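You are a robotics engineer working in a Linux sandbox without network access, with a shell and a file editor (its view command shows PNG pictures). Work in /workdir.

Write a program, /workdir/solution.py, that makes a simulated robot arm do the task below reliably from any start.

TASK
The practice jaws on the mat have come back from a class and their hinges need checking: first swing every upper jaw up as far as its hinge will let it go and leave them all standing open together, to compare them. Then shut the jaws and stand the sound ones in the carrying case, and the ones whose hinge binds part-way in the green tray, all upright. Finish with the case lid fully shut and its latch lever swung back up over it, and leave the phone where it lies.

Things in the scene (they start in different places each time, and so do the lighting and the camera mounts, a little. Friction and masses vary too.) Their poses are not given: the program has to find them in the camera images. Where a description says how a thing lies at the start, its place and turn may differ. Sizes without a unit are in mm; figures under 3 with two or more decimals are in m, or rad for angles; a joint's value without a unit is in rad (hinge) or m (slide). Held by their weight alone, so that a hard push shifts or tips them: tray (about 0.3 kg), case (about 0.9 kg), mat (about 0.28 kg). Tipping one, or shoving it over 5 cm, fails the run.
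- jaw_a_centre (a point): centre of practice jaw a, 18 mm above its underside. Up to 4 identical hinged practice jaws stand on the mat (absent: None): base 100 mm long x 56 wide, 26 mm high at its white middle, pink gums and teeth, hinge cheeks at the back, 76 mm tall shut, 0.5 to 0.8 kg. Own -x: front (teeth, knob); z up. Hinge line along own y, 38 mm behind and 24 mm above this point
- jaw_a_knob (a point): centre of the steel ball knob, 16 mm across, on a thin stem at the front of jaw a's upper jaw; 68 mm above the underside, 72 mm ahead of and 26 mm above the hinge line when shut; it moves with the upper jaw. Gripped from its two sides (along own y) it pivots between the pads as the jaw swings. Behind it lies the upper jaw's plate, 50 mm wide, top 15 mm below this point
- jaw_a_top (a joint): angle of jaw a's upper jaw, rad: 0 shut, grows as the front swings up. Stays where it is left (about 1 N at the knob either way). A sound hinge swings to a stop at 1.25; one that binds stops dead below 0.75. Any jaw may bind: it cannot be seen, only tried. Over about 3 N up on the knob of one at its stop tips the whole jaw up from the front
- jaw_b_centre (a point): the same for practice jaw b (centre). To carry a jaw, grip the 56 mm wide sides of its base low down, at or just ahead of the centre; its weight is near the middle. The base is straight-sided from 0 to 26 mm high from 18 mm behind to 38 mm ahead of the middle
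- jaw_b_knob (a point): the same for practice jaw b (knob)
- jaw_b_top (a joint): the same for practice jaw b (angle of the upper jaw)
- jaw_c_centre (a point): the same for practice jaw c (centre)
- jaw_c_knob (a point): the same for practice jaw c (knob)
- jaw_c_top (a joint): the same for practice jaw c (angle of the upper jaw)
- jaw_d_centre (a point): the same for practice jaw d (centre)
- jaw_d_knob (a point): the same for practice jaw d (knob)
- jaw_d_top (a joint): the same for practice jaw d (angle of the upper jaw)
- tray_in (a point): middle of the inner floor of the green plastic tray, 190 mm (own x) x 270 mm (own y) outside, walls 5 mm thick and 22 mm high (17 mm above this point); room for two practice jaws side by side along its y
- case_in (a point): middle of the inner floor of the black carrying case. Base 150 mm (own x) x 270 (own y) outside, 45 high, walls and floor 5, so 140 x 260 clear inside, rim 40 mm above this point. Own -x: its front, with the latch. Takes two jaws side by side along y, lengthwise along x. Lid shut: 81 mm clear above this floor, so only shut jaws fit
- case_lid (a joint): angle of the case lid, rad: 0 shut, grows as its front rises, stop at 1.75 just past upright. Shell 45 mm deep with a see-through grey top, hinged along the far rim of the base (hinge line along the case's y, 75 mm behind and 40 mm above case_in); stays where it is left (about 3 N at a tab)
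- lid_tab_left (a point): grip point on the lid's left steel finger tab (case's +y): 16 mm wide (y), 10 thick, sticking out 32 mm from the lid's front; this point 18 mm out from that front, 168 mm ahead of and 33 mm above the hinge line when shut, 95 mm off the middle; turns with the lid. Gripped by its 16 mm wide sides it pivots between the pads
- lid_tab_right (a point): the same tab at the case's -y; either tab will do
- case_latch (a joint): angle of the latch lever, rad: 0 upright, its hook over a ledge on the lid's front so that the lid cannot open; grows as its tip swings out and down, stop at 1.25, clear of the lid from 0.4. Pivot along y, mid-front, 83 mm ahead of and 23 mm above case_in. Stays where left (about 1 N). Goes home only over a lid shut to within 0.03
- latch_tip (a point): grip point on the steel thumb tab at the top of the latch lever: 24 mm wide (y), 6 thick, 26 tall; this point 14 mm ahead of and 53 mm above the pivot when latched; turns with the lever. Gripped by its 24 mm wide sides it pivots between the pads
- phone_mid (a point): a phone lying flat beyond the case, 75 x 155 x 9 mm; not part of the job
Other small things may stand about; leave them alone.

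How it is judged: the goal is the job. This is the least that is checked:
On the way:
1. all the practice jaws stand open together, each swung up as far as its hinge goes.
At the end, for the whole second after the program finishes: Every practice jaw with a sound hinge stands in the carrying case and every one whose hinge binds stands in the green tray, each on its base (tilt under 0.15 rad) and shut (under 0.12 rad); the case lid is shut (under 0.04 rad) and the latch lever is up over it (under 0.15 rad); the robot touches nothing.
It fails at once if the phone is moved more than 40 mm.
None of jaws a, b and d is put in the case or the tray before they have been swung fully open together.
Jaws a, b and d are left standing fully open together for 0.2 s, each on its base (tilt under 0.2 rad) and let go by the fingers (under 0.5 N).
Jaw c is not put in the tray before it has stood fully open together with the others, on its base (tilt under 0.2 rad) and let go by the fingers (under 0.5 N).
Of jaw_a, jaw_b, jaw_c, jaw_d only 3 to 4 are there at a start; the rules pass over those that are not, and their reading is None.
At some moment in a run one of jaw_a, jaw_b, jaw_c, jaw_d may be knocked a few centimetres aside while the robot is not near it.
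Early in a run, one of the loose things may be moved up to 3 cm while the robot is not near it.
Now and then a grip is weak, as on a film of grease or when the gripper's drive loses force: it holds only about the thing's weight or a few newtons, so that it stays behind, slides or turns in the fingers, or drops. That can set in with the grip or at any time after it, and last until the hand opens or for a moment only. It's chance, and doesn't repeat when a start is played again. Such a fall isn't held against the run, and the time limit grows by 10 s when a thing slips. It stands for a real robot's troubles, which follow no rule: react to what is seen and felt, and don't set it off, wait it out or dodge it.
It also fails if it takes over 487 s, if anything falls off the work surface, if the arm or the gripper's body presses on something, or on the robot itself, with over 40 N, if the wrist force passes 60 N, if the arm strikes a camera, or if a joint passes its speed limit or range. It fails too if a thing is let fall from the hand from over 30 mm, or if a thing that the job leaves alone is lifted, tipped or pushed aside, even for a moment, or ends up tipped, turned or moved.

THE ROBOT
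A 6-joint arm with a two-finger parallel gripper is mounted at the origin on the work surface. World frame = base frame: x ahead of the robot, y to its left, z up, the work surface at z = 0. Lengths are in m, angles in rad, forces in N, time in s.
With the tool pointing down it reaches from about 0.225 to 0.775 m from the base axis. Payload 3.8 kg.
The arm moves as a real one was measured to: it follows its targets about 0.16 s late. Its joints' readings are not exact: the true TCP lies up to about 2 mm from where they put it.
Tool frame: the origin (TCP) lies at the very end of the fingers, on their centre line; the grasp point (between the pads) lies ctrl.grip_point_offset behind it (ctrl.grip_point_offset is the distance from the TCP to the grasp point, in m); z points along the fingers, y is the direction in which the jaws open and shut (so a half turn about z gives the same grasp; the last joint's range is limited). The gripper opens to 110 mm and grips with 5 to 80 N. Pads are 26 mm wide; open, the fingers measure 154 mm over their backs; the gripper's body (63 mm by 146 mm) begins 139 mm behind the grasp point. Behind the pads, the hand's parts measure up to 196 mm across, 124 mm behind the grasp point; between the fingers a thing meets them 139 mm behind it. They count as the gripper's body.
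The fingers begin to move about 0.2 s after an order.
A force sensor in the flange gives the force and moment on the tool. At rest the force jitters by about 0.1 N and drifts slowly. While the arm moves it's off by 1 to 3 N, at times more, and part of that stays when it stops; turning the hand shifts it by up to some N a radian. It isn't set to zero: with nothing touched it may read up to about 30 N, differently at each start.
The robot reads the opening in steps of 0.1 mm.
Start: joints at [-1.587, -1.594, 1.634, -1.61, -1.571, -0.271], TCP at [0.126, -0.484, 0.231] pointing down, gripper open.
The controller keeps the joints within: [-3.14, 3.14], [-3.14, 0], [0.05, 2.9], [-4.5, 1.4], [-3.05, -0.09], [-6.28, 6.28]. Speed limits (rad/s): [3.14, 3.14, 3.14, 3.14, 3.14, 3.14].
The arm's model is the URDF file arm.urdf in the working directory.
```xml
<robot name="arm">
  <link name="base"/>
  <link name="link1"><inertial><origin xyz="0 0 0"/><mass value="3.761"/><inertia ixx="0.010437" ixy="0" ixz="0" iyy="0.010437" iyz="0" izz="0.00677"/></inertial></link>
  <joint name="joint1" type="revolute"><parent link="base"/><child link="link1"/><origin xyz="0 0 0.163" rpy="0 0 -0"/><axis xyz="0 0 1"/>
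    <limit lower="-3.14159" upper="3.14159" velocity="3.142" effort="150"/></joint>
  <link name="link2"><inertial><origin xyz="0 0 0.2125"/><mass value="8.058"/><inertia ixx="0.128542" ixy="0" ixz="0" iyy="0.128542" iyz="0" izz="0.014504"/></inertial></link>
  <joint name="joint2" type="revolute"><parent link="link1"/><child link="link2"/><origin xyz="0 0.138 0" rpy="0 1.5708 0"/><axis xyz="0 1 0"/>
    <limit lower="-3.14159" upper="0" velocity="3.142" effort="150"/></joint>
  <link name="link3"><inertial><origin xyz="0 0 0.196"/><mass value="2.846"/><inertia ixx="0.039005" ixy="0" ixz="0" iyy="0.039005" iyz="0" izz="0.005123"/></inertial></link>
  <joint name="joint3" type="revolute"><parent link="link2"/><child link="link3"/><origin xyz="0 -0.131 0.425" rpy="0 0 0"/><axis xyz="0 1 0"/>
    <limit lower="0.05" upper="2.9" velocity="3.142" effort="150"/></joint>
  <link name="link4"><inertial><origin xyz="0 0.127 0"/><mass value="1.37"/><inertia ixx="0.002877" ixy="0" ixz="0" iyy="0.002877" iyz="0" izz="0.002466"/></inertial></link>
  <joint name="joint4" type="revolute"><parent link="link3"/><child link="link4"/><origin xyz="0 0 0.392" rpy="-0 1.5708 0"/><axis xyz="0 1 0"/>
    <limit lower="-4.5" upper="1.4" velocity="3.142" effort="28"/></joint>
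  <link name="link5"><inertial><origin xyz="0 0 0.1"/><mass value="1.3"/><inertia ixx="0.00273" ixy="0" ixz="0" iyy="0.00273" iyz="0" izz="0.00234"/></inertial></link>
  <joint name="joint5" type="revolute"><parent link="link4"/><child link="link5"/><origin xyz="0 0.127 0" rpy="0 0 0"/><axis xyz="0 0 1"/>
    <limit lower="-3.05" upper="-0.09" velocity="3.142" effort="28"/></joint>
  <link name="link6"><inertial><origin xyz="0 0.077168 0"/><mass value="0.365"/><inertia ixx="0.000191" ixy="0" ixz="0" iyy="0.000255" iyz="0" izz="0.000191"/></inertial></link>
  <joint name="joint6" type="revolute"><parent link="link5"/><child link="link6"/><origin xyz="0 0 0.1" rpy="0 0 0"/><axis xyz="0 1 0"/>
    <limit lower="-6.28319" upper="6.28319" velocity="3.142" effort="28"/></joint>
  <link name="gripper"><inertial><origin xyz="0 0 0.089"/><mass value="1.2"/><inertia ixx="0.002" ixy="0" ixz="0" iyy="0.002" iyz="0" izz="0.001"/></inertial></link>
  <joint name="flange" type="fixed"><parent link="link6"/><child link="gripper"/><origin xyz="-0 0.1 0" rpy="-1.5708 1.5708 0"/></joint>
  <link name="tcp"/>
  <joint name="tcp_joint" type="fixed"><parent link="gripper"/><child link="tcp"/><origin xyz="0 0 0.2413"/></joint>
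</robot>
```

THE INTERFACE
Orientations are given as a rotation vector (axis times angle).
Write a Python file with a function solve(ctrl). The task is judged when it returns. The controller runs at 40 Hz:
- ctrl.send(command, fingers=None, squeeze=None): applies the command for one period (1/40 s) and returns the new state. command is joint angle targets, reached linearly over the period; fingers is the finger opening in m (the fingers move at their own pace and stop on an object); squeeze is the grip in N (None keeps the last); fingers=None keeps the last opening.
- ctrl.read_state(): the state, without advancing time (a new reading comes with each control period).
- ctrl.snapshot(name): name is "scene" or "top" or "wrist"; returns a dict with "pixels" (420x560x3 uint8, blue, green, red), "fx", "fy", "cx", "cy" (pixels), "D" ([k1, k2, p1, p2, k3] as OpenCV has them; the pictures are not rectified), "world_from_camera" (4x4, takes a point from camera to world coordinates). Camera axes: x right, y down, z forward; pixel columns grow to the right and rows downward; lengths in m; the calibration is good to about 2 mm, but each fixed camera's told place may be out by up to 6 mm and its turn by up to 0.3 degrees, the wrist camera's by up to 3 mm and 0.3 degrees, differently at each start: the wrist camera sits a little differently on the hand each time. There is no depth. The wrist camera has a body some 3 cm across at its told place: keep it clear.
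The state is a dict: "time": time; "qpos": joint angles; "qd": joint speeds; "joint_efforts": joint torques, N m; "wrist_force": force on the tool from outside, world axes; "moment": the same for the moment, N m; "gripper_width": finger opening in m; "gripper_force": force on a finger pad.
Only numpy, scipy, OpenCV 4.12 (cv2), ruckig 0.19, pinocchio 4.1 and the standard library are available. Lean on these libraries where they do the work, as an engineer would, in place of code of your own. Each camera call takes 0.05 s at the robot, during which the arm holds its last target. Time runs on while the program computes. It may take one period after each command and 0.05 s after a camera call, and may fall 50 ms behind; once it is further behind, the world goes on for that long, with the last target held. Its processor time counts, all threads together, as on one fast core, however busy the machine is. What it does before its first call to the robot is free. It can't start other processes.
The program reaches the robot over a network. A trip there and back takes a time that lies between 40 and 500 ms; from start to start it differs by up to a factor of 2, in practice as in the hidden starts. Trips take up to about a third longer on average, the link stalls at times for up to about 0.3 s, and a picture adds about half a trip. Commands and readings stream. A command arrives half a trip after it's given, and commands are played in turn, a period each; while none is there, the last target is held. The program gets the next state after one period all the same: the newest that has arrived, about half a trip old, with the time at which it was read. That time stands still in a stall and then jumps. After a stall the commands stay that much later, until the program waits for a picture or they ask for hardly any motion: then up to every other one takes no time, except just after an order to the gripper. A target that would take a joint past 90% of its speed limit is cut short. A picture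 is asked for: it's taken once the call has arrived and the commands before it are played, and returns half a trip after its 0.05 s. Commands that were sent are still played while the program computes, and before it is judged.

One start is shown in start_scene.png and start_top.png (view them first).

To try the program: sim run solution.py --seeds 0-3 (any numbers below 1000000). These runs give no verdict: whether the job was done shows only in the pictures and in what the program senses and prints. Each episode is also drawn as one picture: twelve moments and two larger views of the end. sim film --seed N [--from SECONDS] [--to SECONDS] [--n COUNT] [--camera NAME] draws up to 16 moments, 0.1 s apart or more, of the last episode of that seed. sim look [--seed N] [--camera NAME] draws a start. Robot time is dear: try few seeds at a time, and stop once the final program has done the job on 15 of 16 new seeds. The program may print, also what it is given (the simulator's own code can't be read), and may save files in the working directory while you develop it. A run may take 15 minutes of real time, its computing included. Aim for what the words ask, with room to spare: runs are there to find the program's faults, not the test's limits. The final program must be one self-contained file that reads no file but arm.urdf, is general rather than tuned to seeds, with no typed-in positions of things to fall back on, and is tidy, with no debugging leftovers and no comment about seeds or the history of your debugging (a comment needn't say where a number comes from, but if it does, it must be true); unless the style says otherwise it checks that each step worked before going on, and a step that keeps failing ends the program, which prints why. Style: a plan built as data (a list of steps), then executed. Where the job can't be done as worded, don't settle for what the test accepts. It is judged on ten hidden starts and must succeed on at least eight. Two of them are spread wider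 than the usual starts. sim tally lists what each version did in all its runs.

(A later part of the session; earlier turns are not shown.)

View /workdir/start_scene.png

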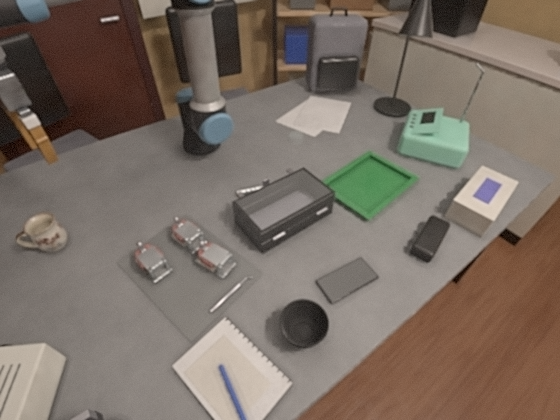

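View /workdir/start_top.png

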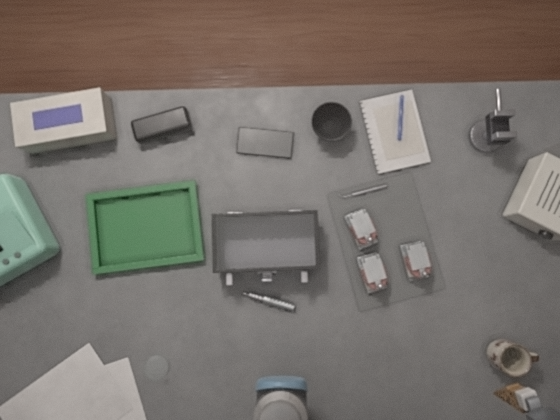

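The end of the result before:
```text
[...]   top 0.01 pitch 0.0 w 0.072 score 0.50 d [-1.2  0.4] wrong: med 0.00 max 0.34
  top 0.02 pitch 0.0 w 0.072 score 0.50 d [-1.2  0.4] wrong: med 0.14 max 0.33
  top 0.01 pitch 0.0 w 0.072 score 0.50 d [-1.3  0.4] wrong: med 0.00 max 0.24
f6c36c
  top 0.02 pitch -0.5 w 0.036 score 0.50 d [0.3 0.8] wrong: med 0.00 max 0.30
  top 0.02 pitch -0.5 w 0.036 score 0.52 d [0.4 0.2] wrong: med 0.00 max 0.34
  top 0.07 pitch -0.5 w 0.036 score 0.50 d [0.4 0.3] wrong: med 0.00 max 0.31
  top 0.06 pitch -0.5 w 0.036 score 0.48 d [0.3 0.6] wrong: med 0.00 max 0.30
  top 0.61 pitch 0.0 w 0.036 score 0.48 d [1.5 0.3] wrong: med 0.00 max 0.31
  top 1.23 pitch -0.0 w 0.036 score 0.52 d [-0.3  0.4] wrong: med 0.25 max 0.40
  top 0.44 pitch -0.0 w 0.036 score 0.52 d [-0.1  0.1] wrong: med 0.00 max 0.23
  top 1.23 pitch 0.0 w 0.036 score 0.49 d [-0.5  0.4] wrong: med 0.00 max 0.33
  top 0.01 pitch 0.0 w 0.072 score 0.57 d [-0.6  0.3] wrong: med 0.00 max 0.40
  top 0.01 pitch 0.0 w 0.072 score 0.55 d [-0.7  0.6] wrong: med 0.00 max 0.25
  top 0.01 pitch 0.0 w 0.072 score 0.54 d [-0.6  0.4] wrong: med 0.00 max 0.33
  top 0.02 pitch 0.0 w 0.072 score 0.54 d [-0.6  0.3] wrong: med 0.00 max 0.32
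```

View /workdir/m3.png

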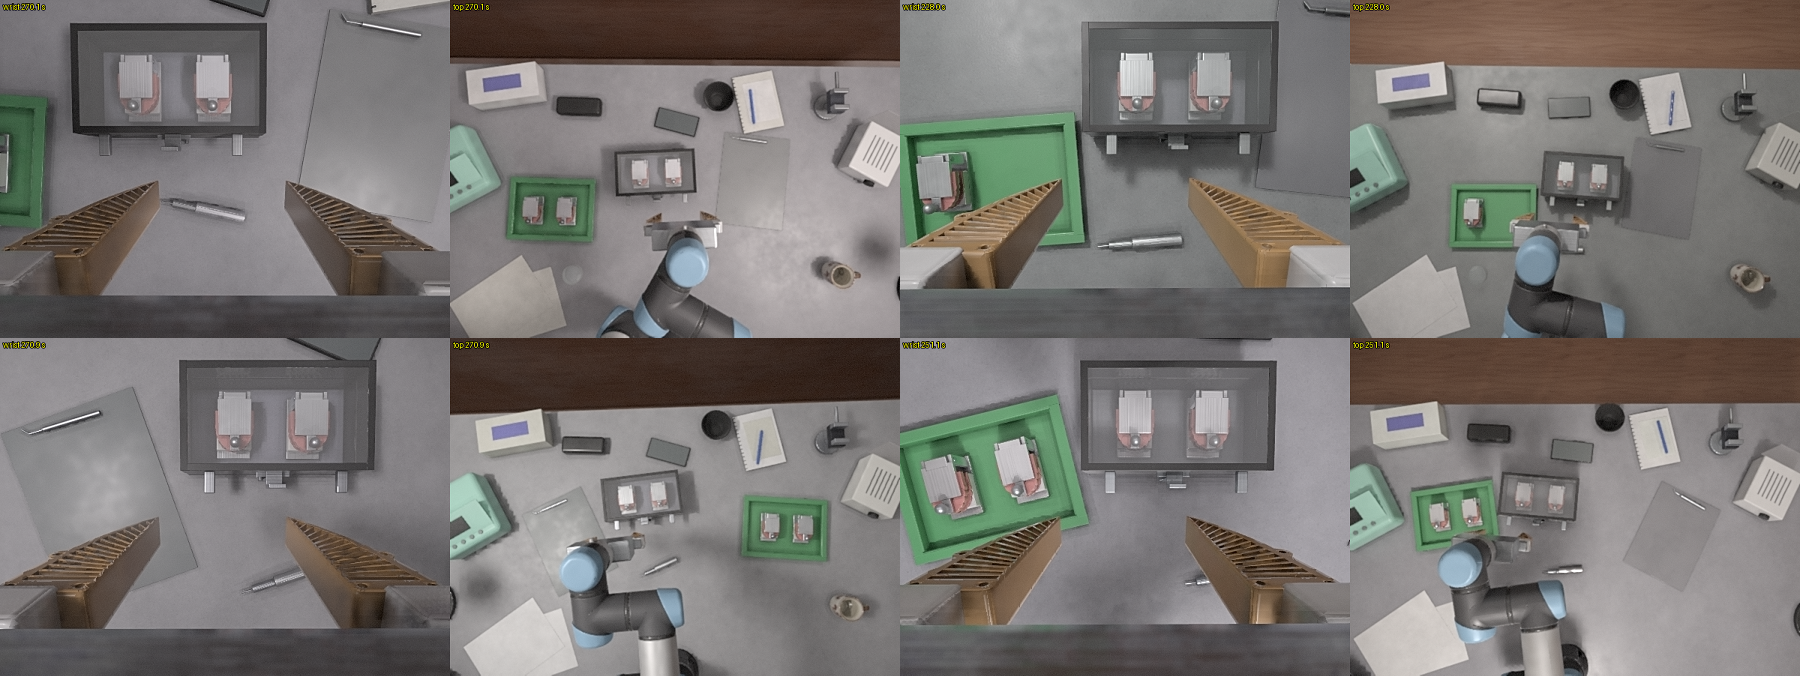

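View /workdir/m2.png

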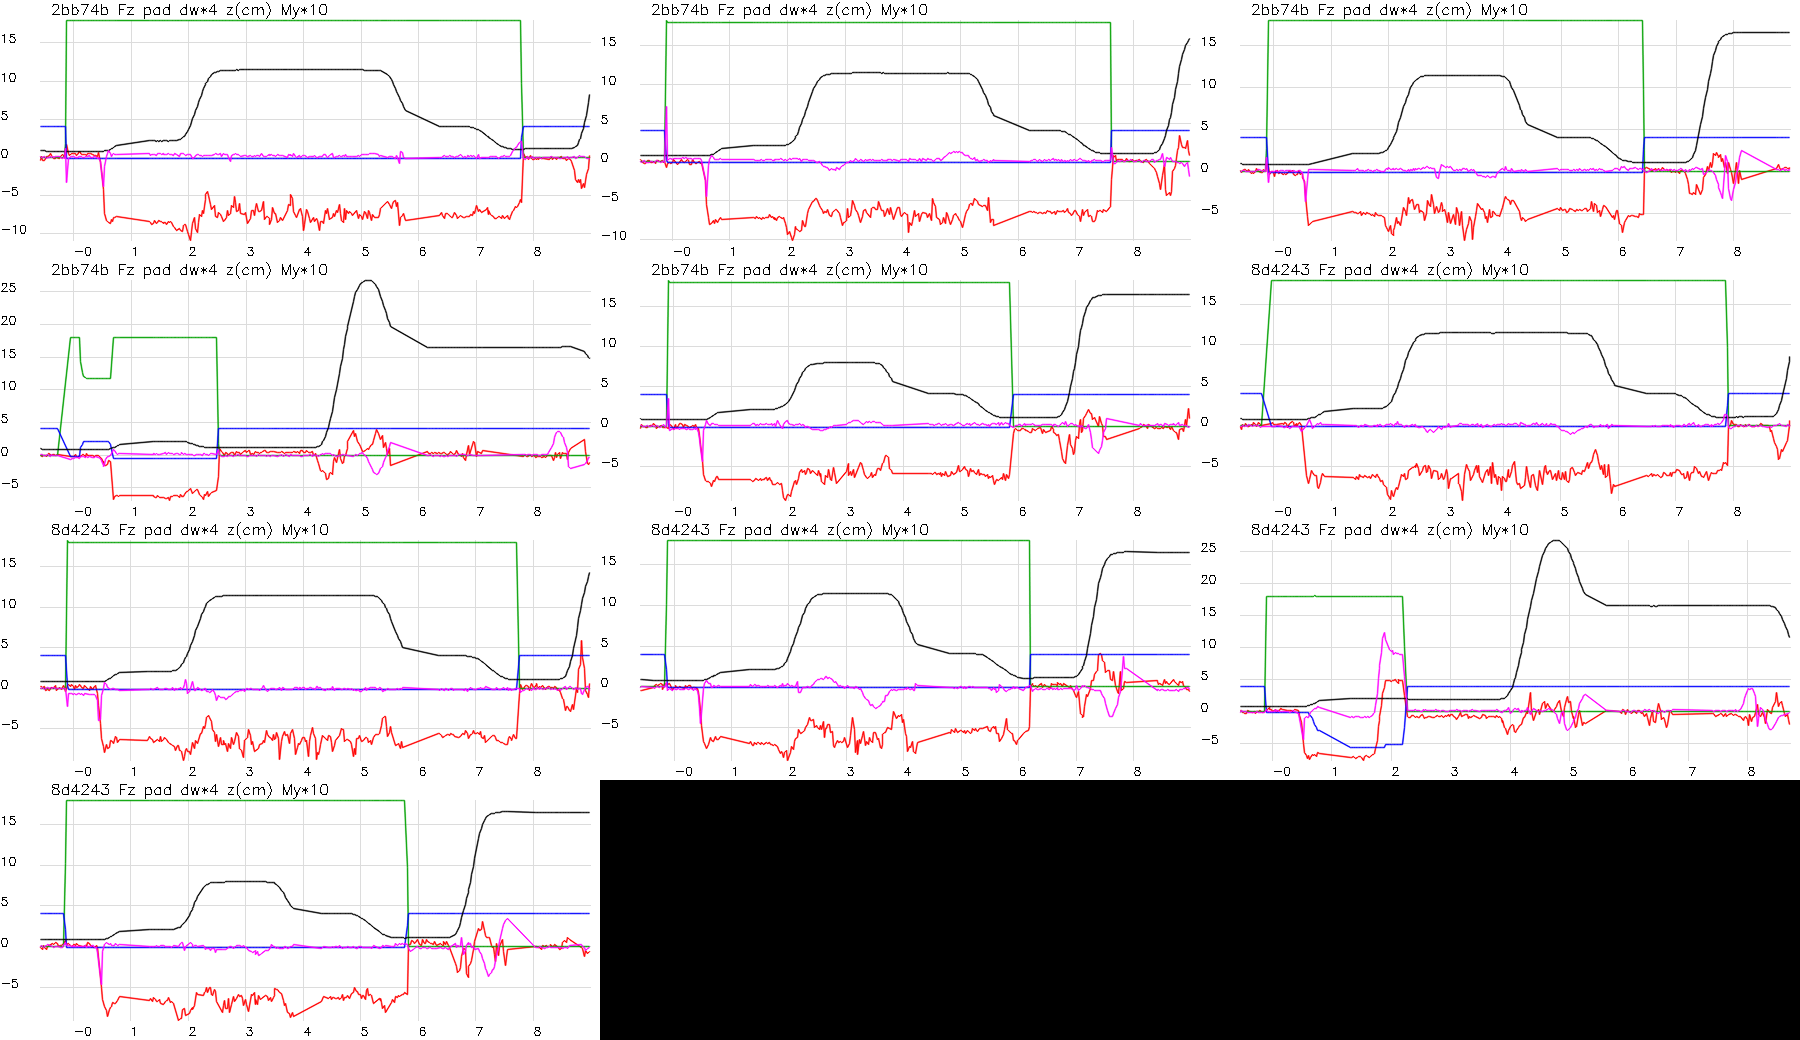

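```bash
cd /workdir && PYTHONPATH=dev python3 - <<'E'
from ed import *
rep("if score < 0.2 or apart(seen, pose) > 8 * MM:","if score < 0.36 or apart(seen, pose) > 4.5 * MM:")
rep("for enough in (0.41, 0.39, 0.36):","for enough in (0.42, 0.39, 0.36):")
save()
E
cat > dev/drop.py <<'E'
# forced drops, to exercise the recovery
_carry = Job.carry; _n = [0]
def _dropping(s, jaw, put, grip):
    _n[0] += 1
    if _n[0] not in (1, 4): return _carry(s, jaw, put, grip)
    arm = s.arm; send = arm.send; k = [None]; far = apart(arm.target, put)
    left = far * 0.5 if _n[0] == 1 else 0.135
    def snd(hand, **g):
        if k[0] is None and apart(hand, put) < left + 0.06: k[0] = 0; g = dict(fingers=0.08); _ev('## forced drop')
        elif k[0] is not None:
            k[0] += 1
            if k[0] == 12: g = dict(fingers=0.0)
        send(hand, **g)
    arm.send = snd
    try: return _carry(s, jaw, put, grip)
    finally: del arm.send
Job.carry = _dropping
E
cat solution.py dev/wrap.py dev/drop.py > dev/dropped.py; sim run dev/dropped.py --seeds 101,105
```

```text
seed 101: ran (264.25 s, 10.34 s of it while the program computed)
  peaks (forces smoothed over 0.04 s; joint_speed as a share of its limit): {'wrist_N': 10.64, 'joint_speed': 0.61}
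  printed:
    data/run_5ece4b.pkl
    128.9 s  trouble: stand jaw 3 in the tray: the jaw slipped out of the fingers
    180.5 s  trouble: stand jaw 2 in the case: the grip on the jaw was weak
    194.2 s  trouble: stand jaw 2 in the case: the jaw slipped out of the fingers
    213.6 s  trouble: stand jaw 2 in the case: jaw 2 was not found standing on its base
    234.6 s  trouble: stand jaw 2 in the case: jaw 2 was not found standing on its base
    247.1 s  trouble: stand jaw 2 in the case: the arm cannot reach [0.342 0.309 0.27 ]
    260.9 s  trouble: stand jaw 2 in the case: the arm cannot reach [0.332 0.33  0.27 ]
    Giving up: could not stand jaw 2 in the case: the arm cannot reach [0.332 0.33  0.27 ]
    wall 670 send 518 (8487) snap 104 (87) cpu 53
seed 105: ran (222.87 s, 9.68 s of it while the program computed)
  peaks (forces smoothed over 0.04 s; joint_speed as a share of its limit): {'wrist_N': 9.68, 'joint_speed': 0.51}
  printed:
    data/run_efc5c7.pkl
    149.6 s  trouble: stand jaw 3 in the tray: the jaw slipped out of the fingers
    162.6 s  trouble: stand jaw 3 in the tray: jaw 3 was not found standing on its base
    176.1 s  trouble: stand jaw 3 in the tray: jaw 3 was not found standing on its base
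    189.5 s  trouble: stand jaw 3 in the tray: jaw 3 was not found standing on its base
    205.0 s  trouble: stand jaw 3 in the tray: jaw 3 was not found standing on its base
    218.6 s  trouble: stand jaw 3 in the tray: jaw 3 was not found standing on its base
    Giving up: could not stand jaw 3 in the tray: jaw 3 was not found standing on its base
    wall 500 send 349 (6507) snap 111 (70) cpu 45
seed 101 drawn, picture: /workdir/pics/film_26_101.png
seed 105 drawn, picture: /workdir/pics/film_26_105.png
2 run
```

```bash
cd /workdir && python3 dev/show.py 5ece4b 120 264 | grep -vE "fit|still" | cut -c1-190; python3 dev/show.py efc5c7 140 180 | grep -vE "fit|still"| cut -c1-190; python3 - <<'E'
import sys;sys.path.insert(0,'dev');sys.path.insert(0,'.')
from vt import *
ims=[]
for r,ts in(('5ece4b',[(127,140),(193,206)]),('efc5c7',[(148,162)])):
    L=loadrun(r)
    for a,b in ts:
        ss=[(i,s) for i,s in enumerate(L['shots']) if a<s['state']['time']<b][:4]
        for i,s in ss:
            im=s['pixels'].copy();cv2.putText(im,'%s #%d %.0f'%(r,i,s['state']['time']),(5,20),0,.6,(0,255,255));ims.append(im)
        ims+=[im*0]*(4-len(ss))
cv2.imwrite('m.png',sheet(ims,4,.9))
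E
```

View /workdir/m.png

```text
123.7  grip 0.0545 18.0
124.4  sag_in_hand 0.0 w 0.0545 f 18.0
124.4  way_between [[0.36, 0.383, 0.115], [0.426, -0.345, 0.115]]
126.6  ## forced drop
127.6  sag_in_hand None w 0.0005 f 0.0
128.9  ## 128.9 s  trouble: stand jaw 3 in the tray: the jaw slipped out of the fingers
137.3 0.00 0.75  stereo #40 JAW 0.52 [ 0.3624  0.0447  0.0105  0.0975  0.0033 -0.4068 -0.0125  0.    ]  0.06:0.42 0.07:0.42 0.05:0.42 0.04:0.42 0.05:0.42 0.03:0.43 -0.08:0.43 -0.02:0.41 0.01
137.3  grips_for crowded False pick [ 0.3592  0.0468  0.016   0.0975  0.0033 -0.4068] put [ 0.4262 -0.3451  0.011  -0.0454  0.      0.    ]
142.1  grip 0.0545 18.0
142.7  way_between [[0.359, 0.047, 0.105], [0.426, -0.345, 0.105]]
146.2  sag_in_hand 0.0 w 0.0545 f 18.0
151.2 0.88  stereo #44 JAW 0.60 [ 0.4295 -0.3453  0.005  -0.0406  0.      0.      0.0029  0.    ]  0.00:0.60 0.00:0.60 0.00:0.60 -0.01:0.60 0.00:0.60 0.00:0.61 tilt 0.01:0.60
151.2  ## 151.7 s  done: stand jaw 3 in the tray
155.1 0.94  stereo #46 JAW 0.56 [0.5144 0.4022 0.002  0.1725 0.     0.     0.0025 0.    ]  -0.00:0.56 -0.00:0.56 0.01:0.56 -0.00:0.56 0.00:0.56 -0.00:0.56 tilt 0.00:0.56
155.1  grips_for crowded False pick [0.5114 0.4017 0.008  0.1725 0.     0.    ] put [ 0.4315 -0.2291  0.011  -0.044   0.      0.    ]
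159.9  grip 0.0545 18.0
160.7  sag_in_hand 0.0 w 0.0545 f 18.0
160.7  way_between [[0.511, 0.402, 0.115], [0.431, -0.229, 0.115]]
165.0  sag_in_hand 0.0 w 0.0545 f 18.0
170.2 0.87  stereo #52 JAW 0.60 [ 0.4338 -0.2293  0.005  -0.0441  0.      0.     -0.0091  0.    ]  -0.01:0.60 -0.02:0.60 -0.01:0.60 -0.02:0.60 -0.01:0.60 -0.01:0.60 tilt 0.00:0.60
170.2  ## 170.6 s  done: stand jaw 1 in the tray
173.7 0.94  stereo #54 JAW 0.58 [ 0.3838  0.2696  0.002   0.208   0.      0.     -0.0124  0.    ]  -0.01:0.58 -0.01:0.58 -0.00:0.58 -0.01:0.58 -0.01:0.58 -0.01:0.58 tilt 0.00:0.58
173.7  grips_for crowded False pick [0.3808 0.2689 0.008  0.208  0.     0.    ] put [ 0.5587 -0.0444  0.011  -0.0083  0.      0.    ]
178.0  grip 0.0545 18.0
178.8  sag_in_hand 0.011926295735646523 w 0.0530 f 18.0
180.5  ## 180.5 s  trouble: stand jaw 2 in the case: the grip on the jaw was weak
184.6 0.95  stereo #58 JAW 0.58 [ 0.3833  0.2691  0.002   0.2087  0.      0.     -0.0033  0.    ]  -0.01:0.58 -0.01:0.59 -0.00:0.58 -0.01:0.59 -0.00:0.58 -0.01:0.58 tilt 0.00:0.59
184.6  grips_for crowded False pick [0.3804 0.2684 0.008  0.2087 0.     0.    ] put [ 0.5587 -0.0444  0.011  -0.0083  0.      0.    ]
189.1  grip 0.0545 18.0
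189.8  sag_in_hand 0.0 w 0.0545 f 18.0
189.8  way_between [[0.38, 0.268, 0.105], [0.559, -0.044, 0.105]]
191.8  ## forced drop
192.9  sag_in_hand None w 0.0005 f 0.0
194.2  ## 194.2 s  trouble: stand jaw 2 in the case: the jaw slipped out of the fingers
202.5 0.57 0.62 0.64  stereo #65 JAW 0.30 [ 0.5477  0.0191  0.0126 -1.5967 -0.1031 -0.1546  0.686   0.    ]  0.38:0.26 0.57:0.24 0.59:0.23 0.67:0.23 0.64:0.22 0.43:0.24 0.41:0.27 0.41:0.28 0
211.5 0.54 0.60  stereo #69 JAW 0.29 [0.541  0.0089 0.005  0.018  0.     0.     0.6969 0.    ]  0.19:0.23 0.22:0.22 0.26:0.24 0.59:0.24 0.72:0.26 0.14:0.22 0.70:0.29 0.70:0.29 0.49:0.24 0.53
212.9 0.61  ## 213.6 s  trouble: stand jaw 2 in the case: jaw 2 was not found standing on its base
223.2 0.52 0.63 0.63  stereo #74 JAW 0.27 [ 0.5587  0.007   0.005  -1.4989  0.      0.      0.2063  0.    ]  0.25:0.27 0.26:0.28 0.69:0.24 0.58:0.24 0.68:0.23 0.35:0.23 0.21:0.27 0.21:0.27 0
232.2 0.55 0.60  stereo #78 JAW 0.27 [ 0.5447  0.0106  0.005  -0.0709  0.      0.      0.6019  0.    ]  0.36:0.25 0.34:0.25 0.45:0.26 0.79:0.24 0.68:0.26 0.45:0.26 0.60:0.27 0.61:0.27 0.53:0
234.2 0.60  ## 234.6 s  trouble: stand jaw 2 in the case: jaw 2 was not found standing on its base
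247.1 0.50 0.67 0.64  ## 247.1 s  trouble: stand jaw 2 in the case: the arm cannot reach [0.342 0.309 0.27 ]
257.4 0.66 0.60 0.63  stereo #86 JAW 0.35 [0.5201 0.0246 0.005  2.6368 0.     0.     0.4794 0.    ]  0.55:0.34 0.74:0.33 0.72:0.34 0.89:0.32 1.00:0.29 0.89:0.32 0.48:0.35 0.49:0.35 0.87:0.31
260.9  ## 260.9 s  trouble: stand jaw 2 in the case: the arm cannot reach [0.332 0.33  0.27 ]
262.3  ## Giving up: could not stand jaw 2 in the case: the arm cannot reach [0.332 0.33  0.27 ]
143.5  grip 0.0545 18.0
144.3  sag_in_hand 0.0 w 0.0545 f 18.0
144.3  way_between [[0.527, -0.374, 0.115], [0.409, 0.346, 0.115]]
146.8  ## forced drop
147.9  sag_in_hand None w 0.0005 f 0.0
149.6  ## 149.6 s  trouble: stand jaw 3 in the tray: the jaw slipped out of the fingers
160.0 0.00 0.57 0.56  stereo #43 JAW 0.34 [ 0.5657 -0.0421  0.005  -0.3301  0.      0.      0.5144  0.    ]  0.51:0.34 0.50:0.33 0.84:0.31 0.86:0.31 0.86:0.31 0.52:0.34 0.51:0.34 0.51:0.34 0
161.8 0.57  ## 162.6 s  trouble: stand jaw 3 in the tray: jaw 3 was not found standing on its base
173.7 0.00 0.57 0.56  stereo #49 JAW 0.34 [ 0.5657 -0.0453  0.005  -0.3412  0.      0.      0.4928  0.    ]  0.40:0.33 0.49:0.34 0.49:0.34 0.54:0.33 0.86:0.31 0.53:0.33 0.49:0.34 0.49:0.34 0
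175.3 0.55  ## 176.1 s  trouble: stand jaw 3 in the tray: jaw 3 was not found standing on its base
```

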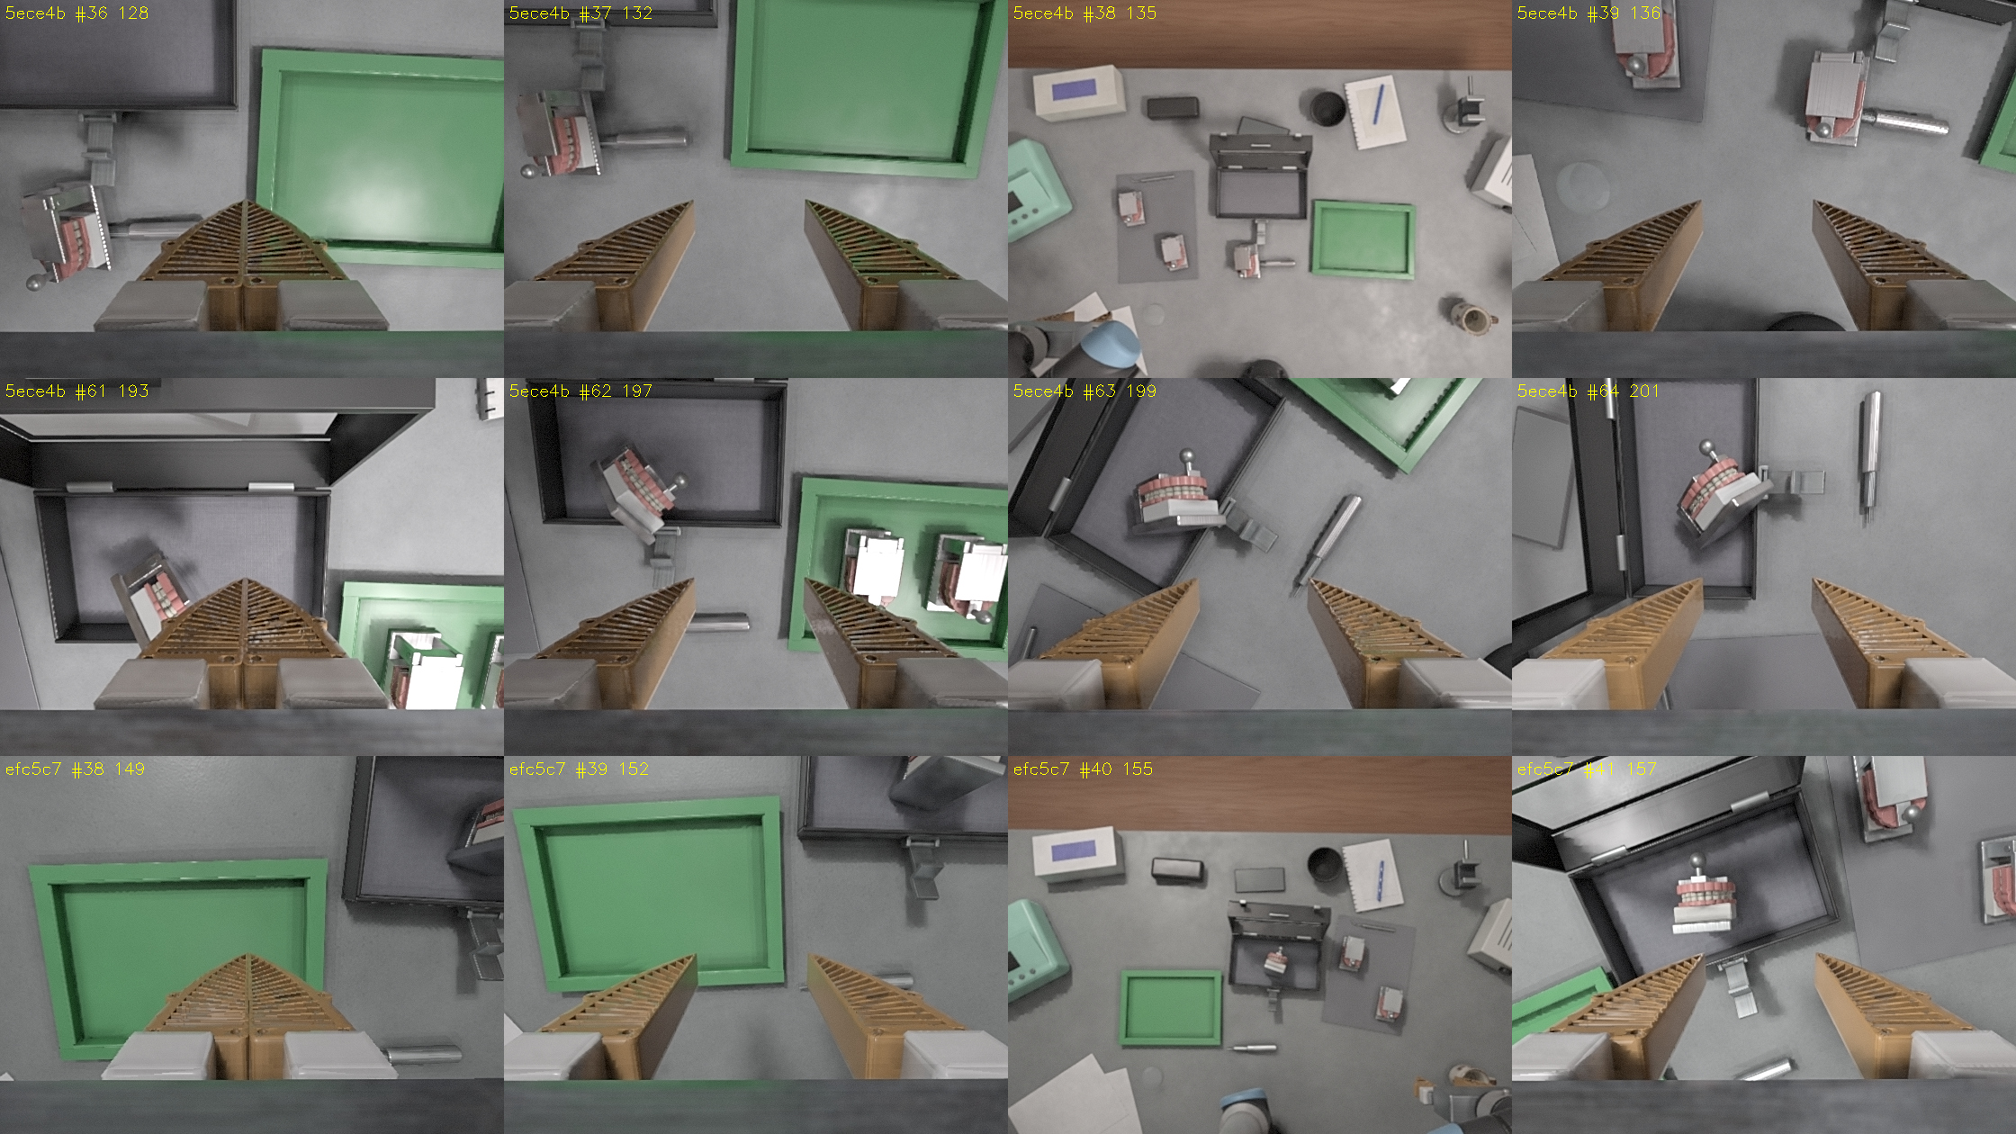

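```bash
cd /workdir && awk 'length>120{print FILENAME": "FNR": "length}' solution.py; python3 - <<'E'
import ast,re,collections
s=open('solution.py').read();t=ast.parse(s)
names=set()
for n in ast.walk(t):
    if isinstance(n,(ast.FunctionDef,ast.ClassDef)):names.add(n.name)
    if isinstance(n,ast.Name) and isinstance(n.ctx,ast.Store):names.add(n.id)
    if isinstance(n,ast.Attribute) and isinstance(n.ctx,ast.Store):names.add(n.attr)
    if isinstance(n,ast.alias):names.add(n.asname or n.name)
    if isinstance(n,ast.arg):names.add(n.arg)
print([n for n in names if len(re.findall(r'\b%s\b'%n,s))<2])
E
grep -n "def carry" -A22 solution.py; grep -n "def height_near" -A6 solution.py; grep -nE "seed|debug|TODO" solution.py
```

```text
solution.py: 1089: 121
['target_position', 'max_acceleration', 'max_jerk', 'max_velocity']
1170:    def carry(self, jaw, put, grip):
1171-        """Take the held jaw to just above `put`, and return its sag.  If it is felt to slide on the way,
1172-        stop, see how low it hangs, and go on that much higher."""
1173-        arm, sag = self.arm, 0.0
1174-        for _ in range(4):
1175-            width, higher = arm.now.width, make_pose((0.03 if sag is None else sag) * UP)
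1176-
1177-            def slid():
1178-                return abs(arm.now.width - width) > 0.35 * MM
1179-
1180-            way = [hand + higher for hand in self.way_between(jaw, arm.target, put)]
1181-            arrived = (arm.move(*way, speed=0.35, acceleration=1.0, abort=slid)
1182-                       and arm.move(put + higher + make_pose(0.03 * UP), speed=0.2, acceleration=1.0, abort=slid))
1183-            sag = self.sag_in_hand(grip)
1184-            if arrived or arm.now.width < JAW_LOST:
1185-                break
1186-        return sag
1187-
1188-    def stow(self, jaw):
1189-        if jaw.pose[TOP] >= JAW_SHUT and tilt_of(jaw.pose) == 0:
1190-            return self.shut_jaw(jaw)
1191-        arm = self.arm
1192-        if jaw.binds and abs(jaw.pose[Y] - self.scene.tray[Y]) > 0.4:    # the arm does not hide the tray
1085:    def height_near(self, jaw, points, margin):
1086-        """Height of the tallest thing within `margin` of the points; the tray's rim is the least."""
1087-        return max([0.025] + [height for pose, low, high, height in self.obstacles(jaw)
1088-                              for own in [to_own(pose, points)[:, :2]]
1089-                              if np.all((own > np.array(low) - margin) & (own < np.array(high) + margin), axis=1).any()])
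1090-
1091-    def way_between(self, jaw, held, put):
```

```bash
cd /workdir && PYTHONPATH=dev python3 - <<'E'
from ed import *
span('''        return max([0.025] + [height for pose''','''    def way_between''','''        tallest = 0.025
        for pose, low, high, height in self.obstacles(jaw):
            own = to_own(pose, points)[:, :2]
            if np.all((own > np.array(low) - margin) & (own < np.array(high) + margin), axis=1).any():
                tallest = max(tallest, height)
        return tallest

''')
rep('''            if arrived or arm.now.width < JAW_LOST:
                break
        return sag
''','''            if arrived or arm.now.width < JAW_LOST:
                break
        return sag if arrived else None
''')
rep('''        """Take the held jaw to just above `put`, and return its sag.  If it is felt to slide on the way,
        stop, see how low it hangs, and go on that much higher."""
''','''        """Take the held jaw to just above `put`.  Returns its sag, or None if it has to be set down by feel.

        If it is felt to slide on the way: stop, see how low it hangs, and go on that much higher.
        """
''')
save()
E
md5sum solution.py; sim run solution.py --seeds 200-203 > r1.txt; grep -v " done: " r1.txt; python3 dev/ends.py $(grep -o '/workdir/pics/film.*png' r1.txt)
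```

View /workdir/m.png

```text
fe9113d0947966aea113b7c457693387  solution.py
seed 200: ran (288.54 s, 6.18 s of it while the program computed)
  peaks (forces smoothed over 0.04 s; joint_speed as a share of its limit): {'wrist_N': 10.2, 'joint_speed': 0.49}
  printed:
    196.3 s  trouble: stand jaw 2 in the tray: the grip on the jaw was weak
    Finished: jaw 1 binds (0.61 rad), jaw 2 binds (0.45 rad), jaw 3 is sound (1.24 rad), jaw 4 is sound (1.24 rad)
seed 201: ran (258.63 s, 7.2 s of it while the program computed)
  peaks (forces smoothed over 0.04 s; joint_speed as a share of its limit): {'wrist_N': 11.61, 'joint_speed': 0.46}
  printed:
    Finished: jaw 1 is sound (1.24 rad), jaw 2 is sound (1.24 rad), jaw 3 binds (0.46 rad), jaw 4 binds (0.62 rad)
seed 202: ran (264.59 s, 6.23 s of it while the program computed)
  peaks (forces smoothed over 0.04 s; joint_speed as a share of its limit): {'wrist_N': 9.8, 'joint_speed': 0.47}
  printed:
    Finished: jaw 1 binds (0.62 rad), jaw 2 is sound (1.24 rad), jaw 3 is sound (1.24 rad), jaw 4 binds (0.43 rad)
seed 203: ran (249.02 s, 5.56 s of it while the program computed)
  peaks (forces smoothed over 0.04 s; joint_speed as a share of its limit): {'wrist_N': 11.64, 'joint_speed': 0.57}
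  printed:
    Finished: jaw 1 is sound (1.23 rad), jaw 2 binds (0.61 rad), jaw 3 binds (0.44 rad)
seed 200 drawn, picture: /workdir/pics/film_30_200.png
seed 201 drawn, picture: /workdir/pics/film_30_201.png
seed 202 drawn, picture: /workdir/pics/film_30_202.png
seed 203 drawn, picture: /workdir/pics/film_30_203.png
4 run
```

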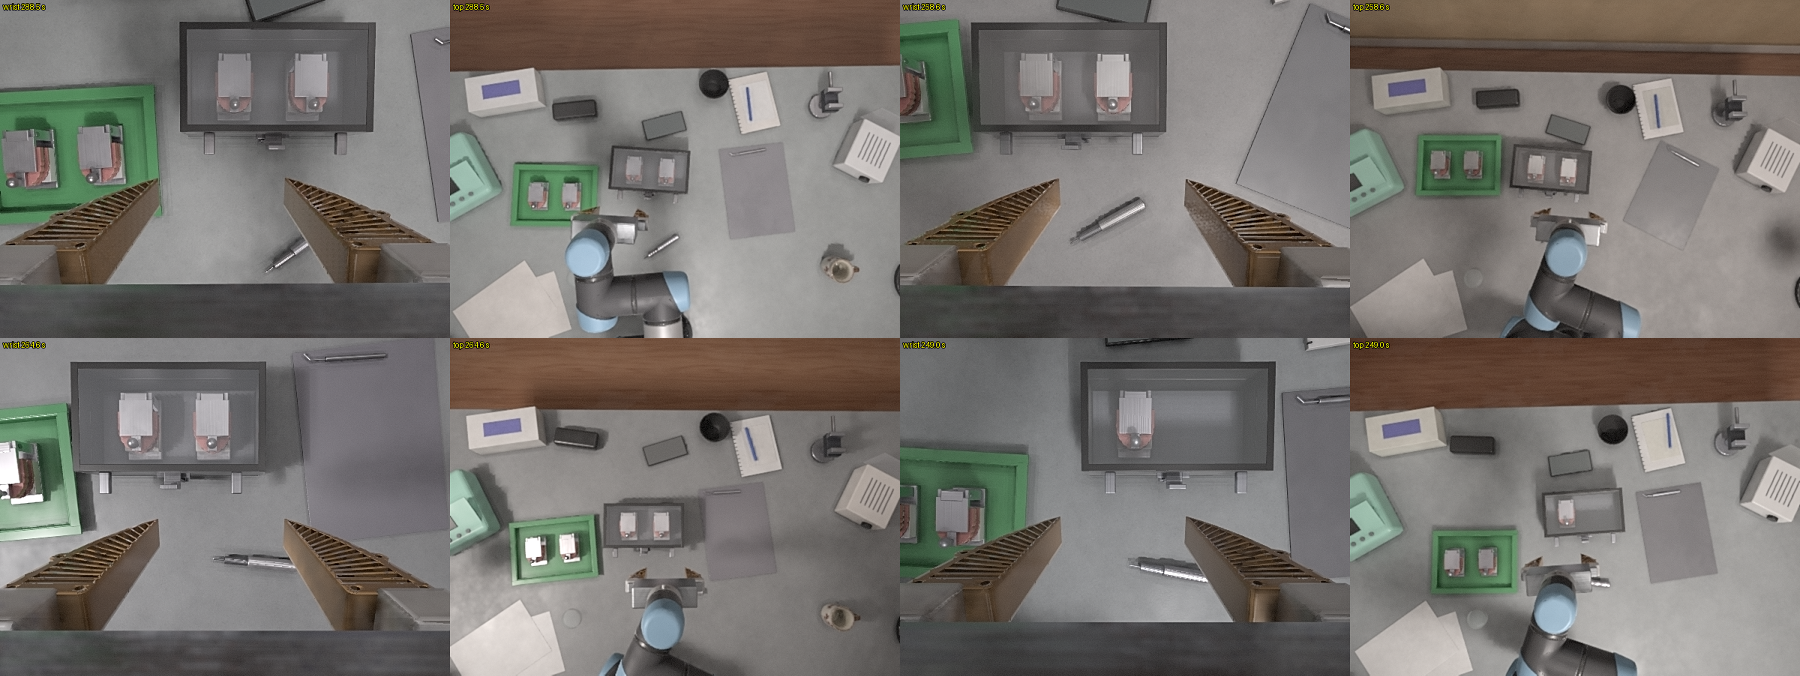

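```bash
cd /workdir && grep "all jaws stand open" r1.txt; time sim run solution.py --seeds 204-207 > r2.txt; grep -v " done: " r2.txt; python3 dev/ends.py $(grep -o '/workdir/pics/film.*png' r2.txt)
```

View /workdir/m.png

View /workdir/pics/film_30_201.png

```text
     96.5 s  done: have all jaws stand open together
     89.1 s  done: have all jaws stand open together
     91.4 s  done: have all jaws stand open together
     99.3 s  done: have all jaws stand open together
seed 204: ran (275.01 s, 7.9 s of it while the program computed)
  peaks (forces smoothed over 0.04 s; joint_speed as a share of its limit): {'wrist_N': 11.01, 'joint_speed': 0.5}
  printed:
    205.8 s  trouble: stand jaw 3 in the case: the grip on the jaw was weak
    Finished: jaw 1 binds (0.61 rad), jaw 2 is sound (1.25 rad), jaw 3 is sound (1.25 rad), jaw 4 binds (0.45 rad)
seed 205: ran (275.52 s, 7.47 s of it while the program computed)
  peaks (forces smoothed over 0.04 s; joint_speed as a share of its limit): {'wrist_N': 10.55, 'joint_speed': 0.43}
  printed:
    Finished: jaw 1 binds (0.45 rad), jaw 2 binds (0.61 rad), jaw 3 is sound (1.24 rad), jaw 4 is sound (1.23 rad)
seed 206: ran (215.36 s, 6.36 s of it while the program computed)
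  peaks (forces smoothed over 0.04 s; joint_speed as a share of its limit): {'wrist_N': 9.98, 'joint_speed': 0.57}
  printed:
    Finished: jaw 1 is sound (1.24 rad), jaw 2 binds (0.44 rad), jaw 3 is sound (1.25 rad)
seed 207: ran (302.2 s, 6.95 s of it while the program computed)
  peaks (forces smoothed over 0.04 s; joint_speed as a share of its limit): {'wrist_N': 10.27, 'joint_speed': 0.45}
  printed:
    Finished: jaw 1 binds (0.42 rad), jaw 2 is sound (1.23 rad), jaw 3 binds (0.61 rad)
seed 204 drawn, picture: /workdir/pics/film_34_204.png
seed 205 drawn, picture: /workdir/pics/film_34_205.png
seed 206 drawn, picture: /workdir/pics/film_34_206.png
seed 207 drawn, picture: /workdir/pics/film_34_207.png
4 run

real	9m13.469s
user	0m0.067s
sys	0m0.034s
```

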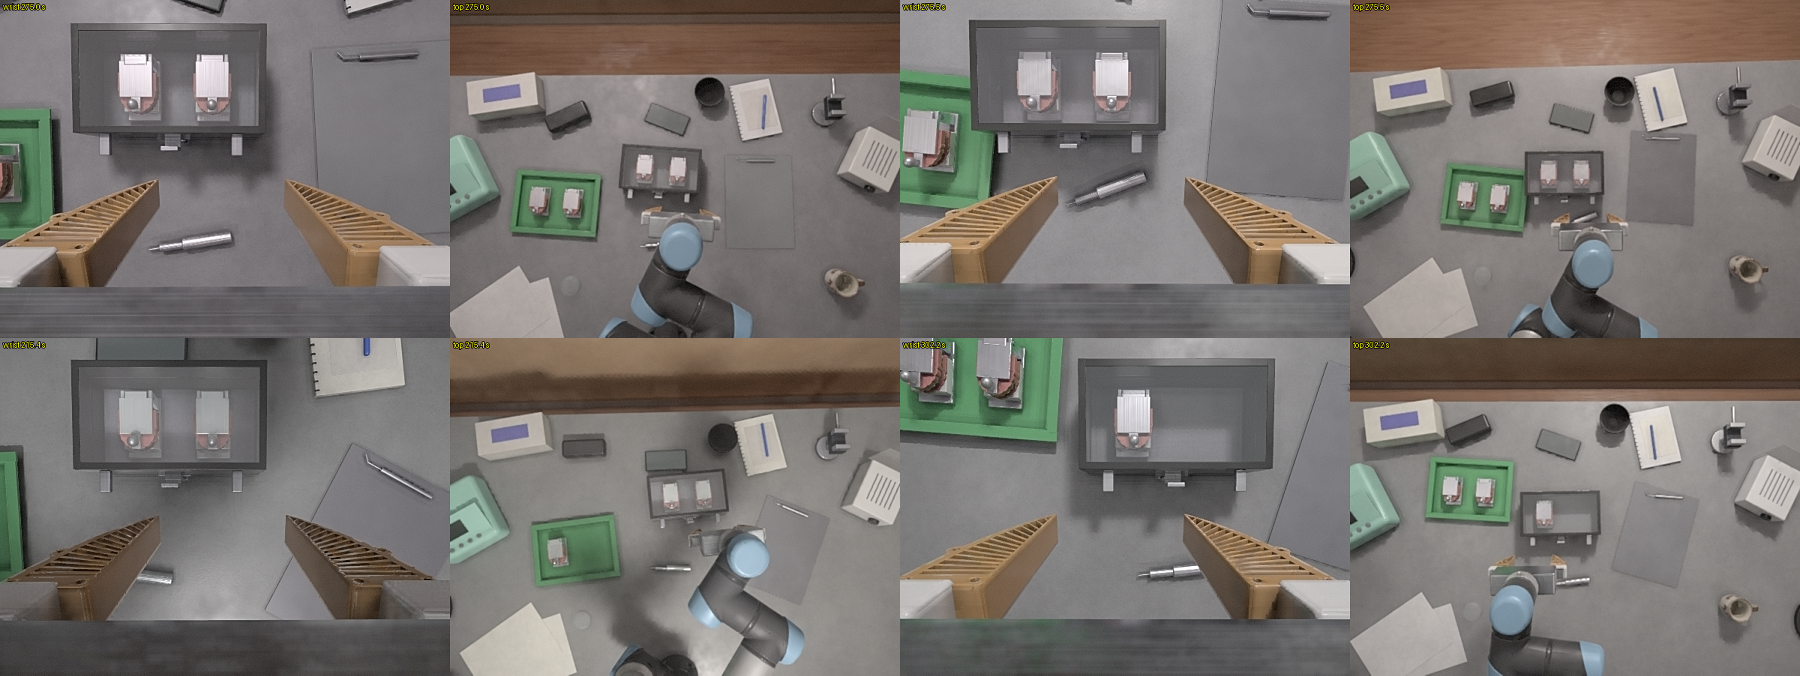

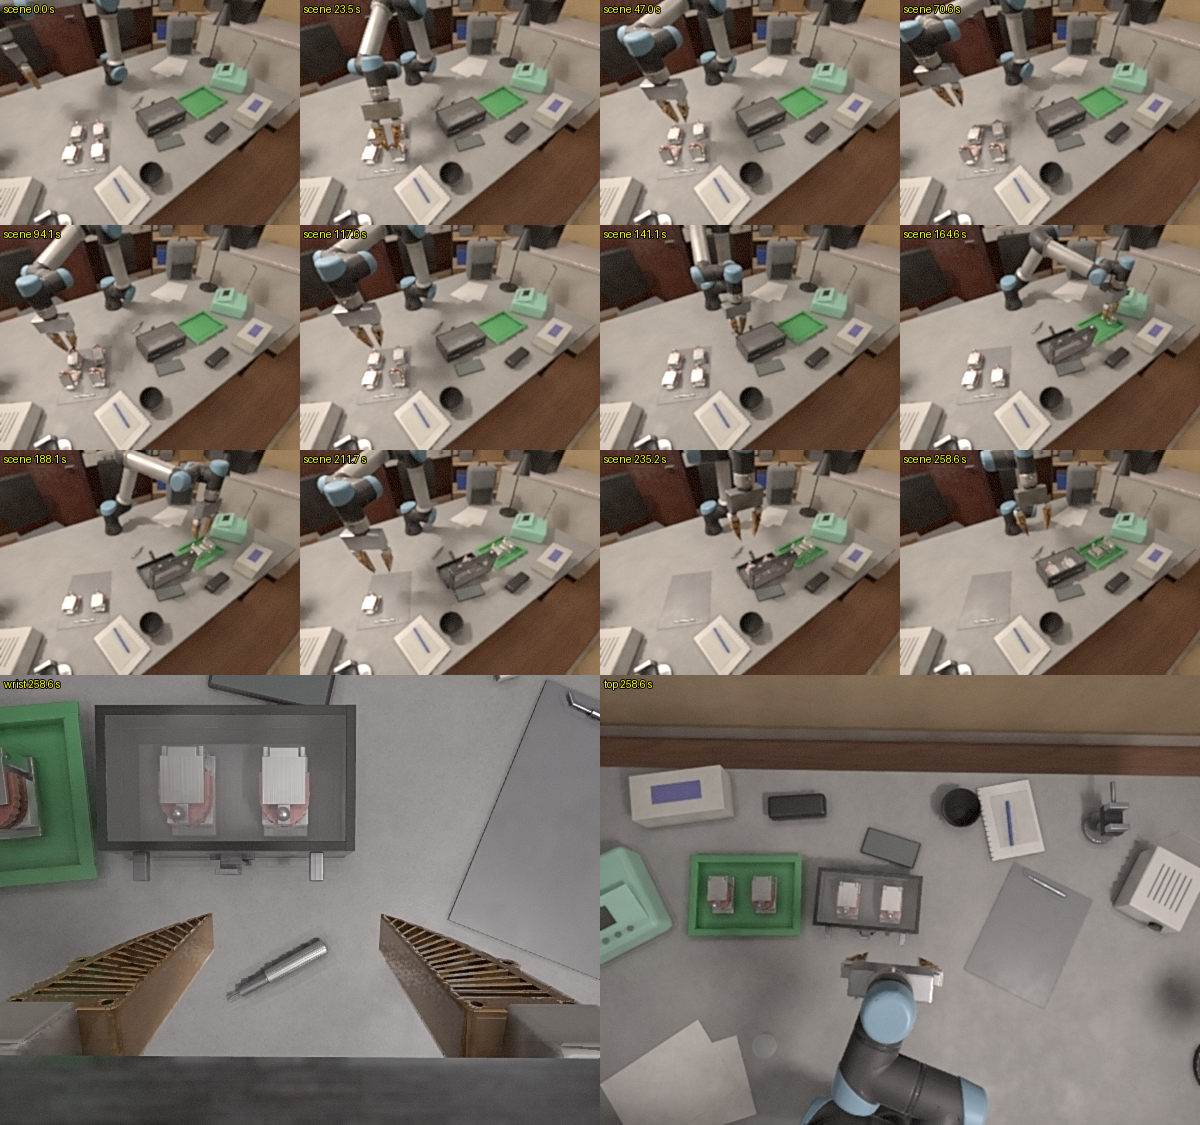

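```bash
cd /workdir && sed -n '/seed 207: ran/,/Finished/p' r2.txt; sed -n '/seed 203: ran/,/Finished/p' r1.txt
```

```text
seed 207: ran (302.2 s, 6.95 s of it while the program computed)
  peaks (forces smoothed over 0.04 s; joint_speed as a share of its limit): {'wrist_N': 10.27, 'joint_speed': 0.45}
  printed:
      6.3 s  done: find the case, the tray and the jaws
     94.6 s  done: swing jaw 1 up to its stop
    118.1 s  done: swing jaw 2 up to its stop
    139.0 s  done: swing jaw 3 up to its stop
    143.3 s  done: have all jaws stand open together
    152.8 s  done: shut jaw 3
    163.1 s  done: shut jaw 2
    172.9 s  done: shut jaw 1
    187.8 s  done: open the latch
    201.3 s  done: open the lid
    223.1 s  done: stand jaw 3 in the tray
    245.6 s  done: stand jaw 1 in the tray
    265.7 s  done: stand jaw 2 in the case
    269.2 s  done: have all jaws stand shut in their places
    287.7 s  done: shut the lid
    300.0 s  done: swing the latch up
    300.4 s  done: withdraw the hand
    Finished: jaw 1 binds (0.42 rad), jaw 2 is sound (1.23 rad), jaw 3 binds (0.61 rad)
seed 203: ran (249.02 s, 5.56 s of it while the program computed)
  peaks (forces smoothed over 0.04 s; joint_speed as a share of its limit): {'wrist_N': 11.64, 'joint_speed': 0.57}
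  printed:
      5.8 s  done: find the case, the tray and the jaws
     26.6 s  done: swing jaw 2 up to its stop
     72.3 s  done: swing jaw 3 up to its stop
     95.0 s  done: swing jaw 1 up to its stop
     99.3 s  done: have all jaws stand open together
    109.4 s  done: shut jaw 1
    118.3 s  done: shut jaw 3
    127.3 s  done: shut jaw 2
    141.7 s  done: open the latch
    154.8 s  done: open the lid
    175.9 s  done: stand jaw 2 in the tray
    197.2 s  done: stand jaw 3 in the tray
    216.7 s  done: stand jaw 1 in the case
    218.6 s  done: have all jaws stand shut in their places
    236.7 s  done: shut the lid
    246.9 s  done: swing the latch up
    247.2 s  done: withdraw the hand
    Finished: jaw 1 is sound (1.23 rad), jaw 2 binds (0.61 rad), jaw 3 binds (0.44 rad)
```

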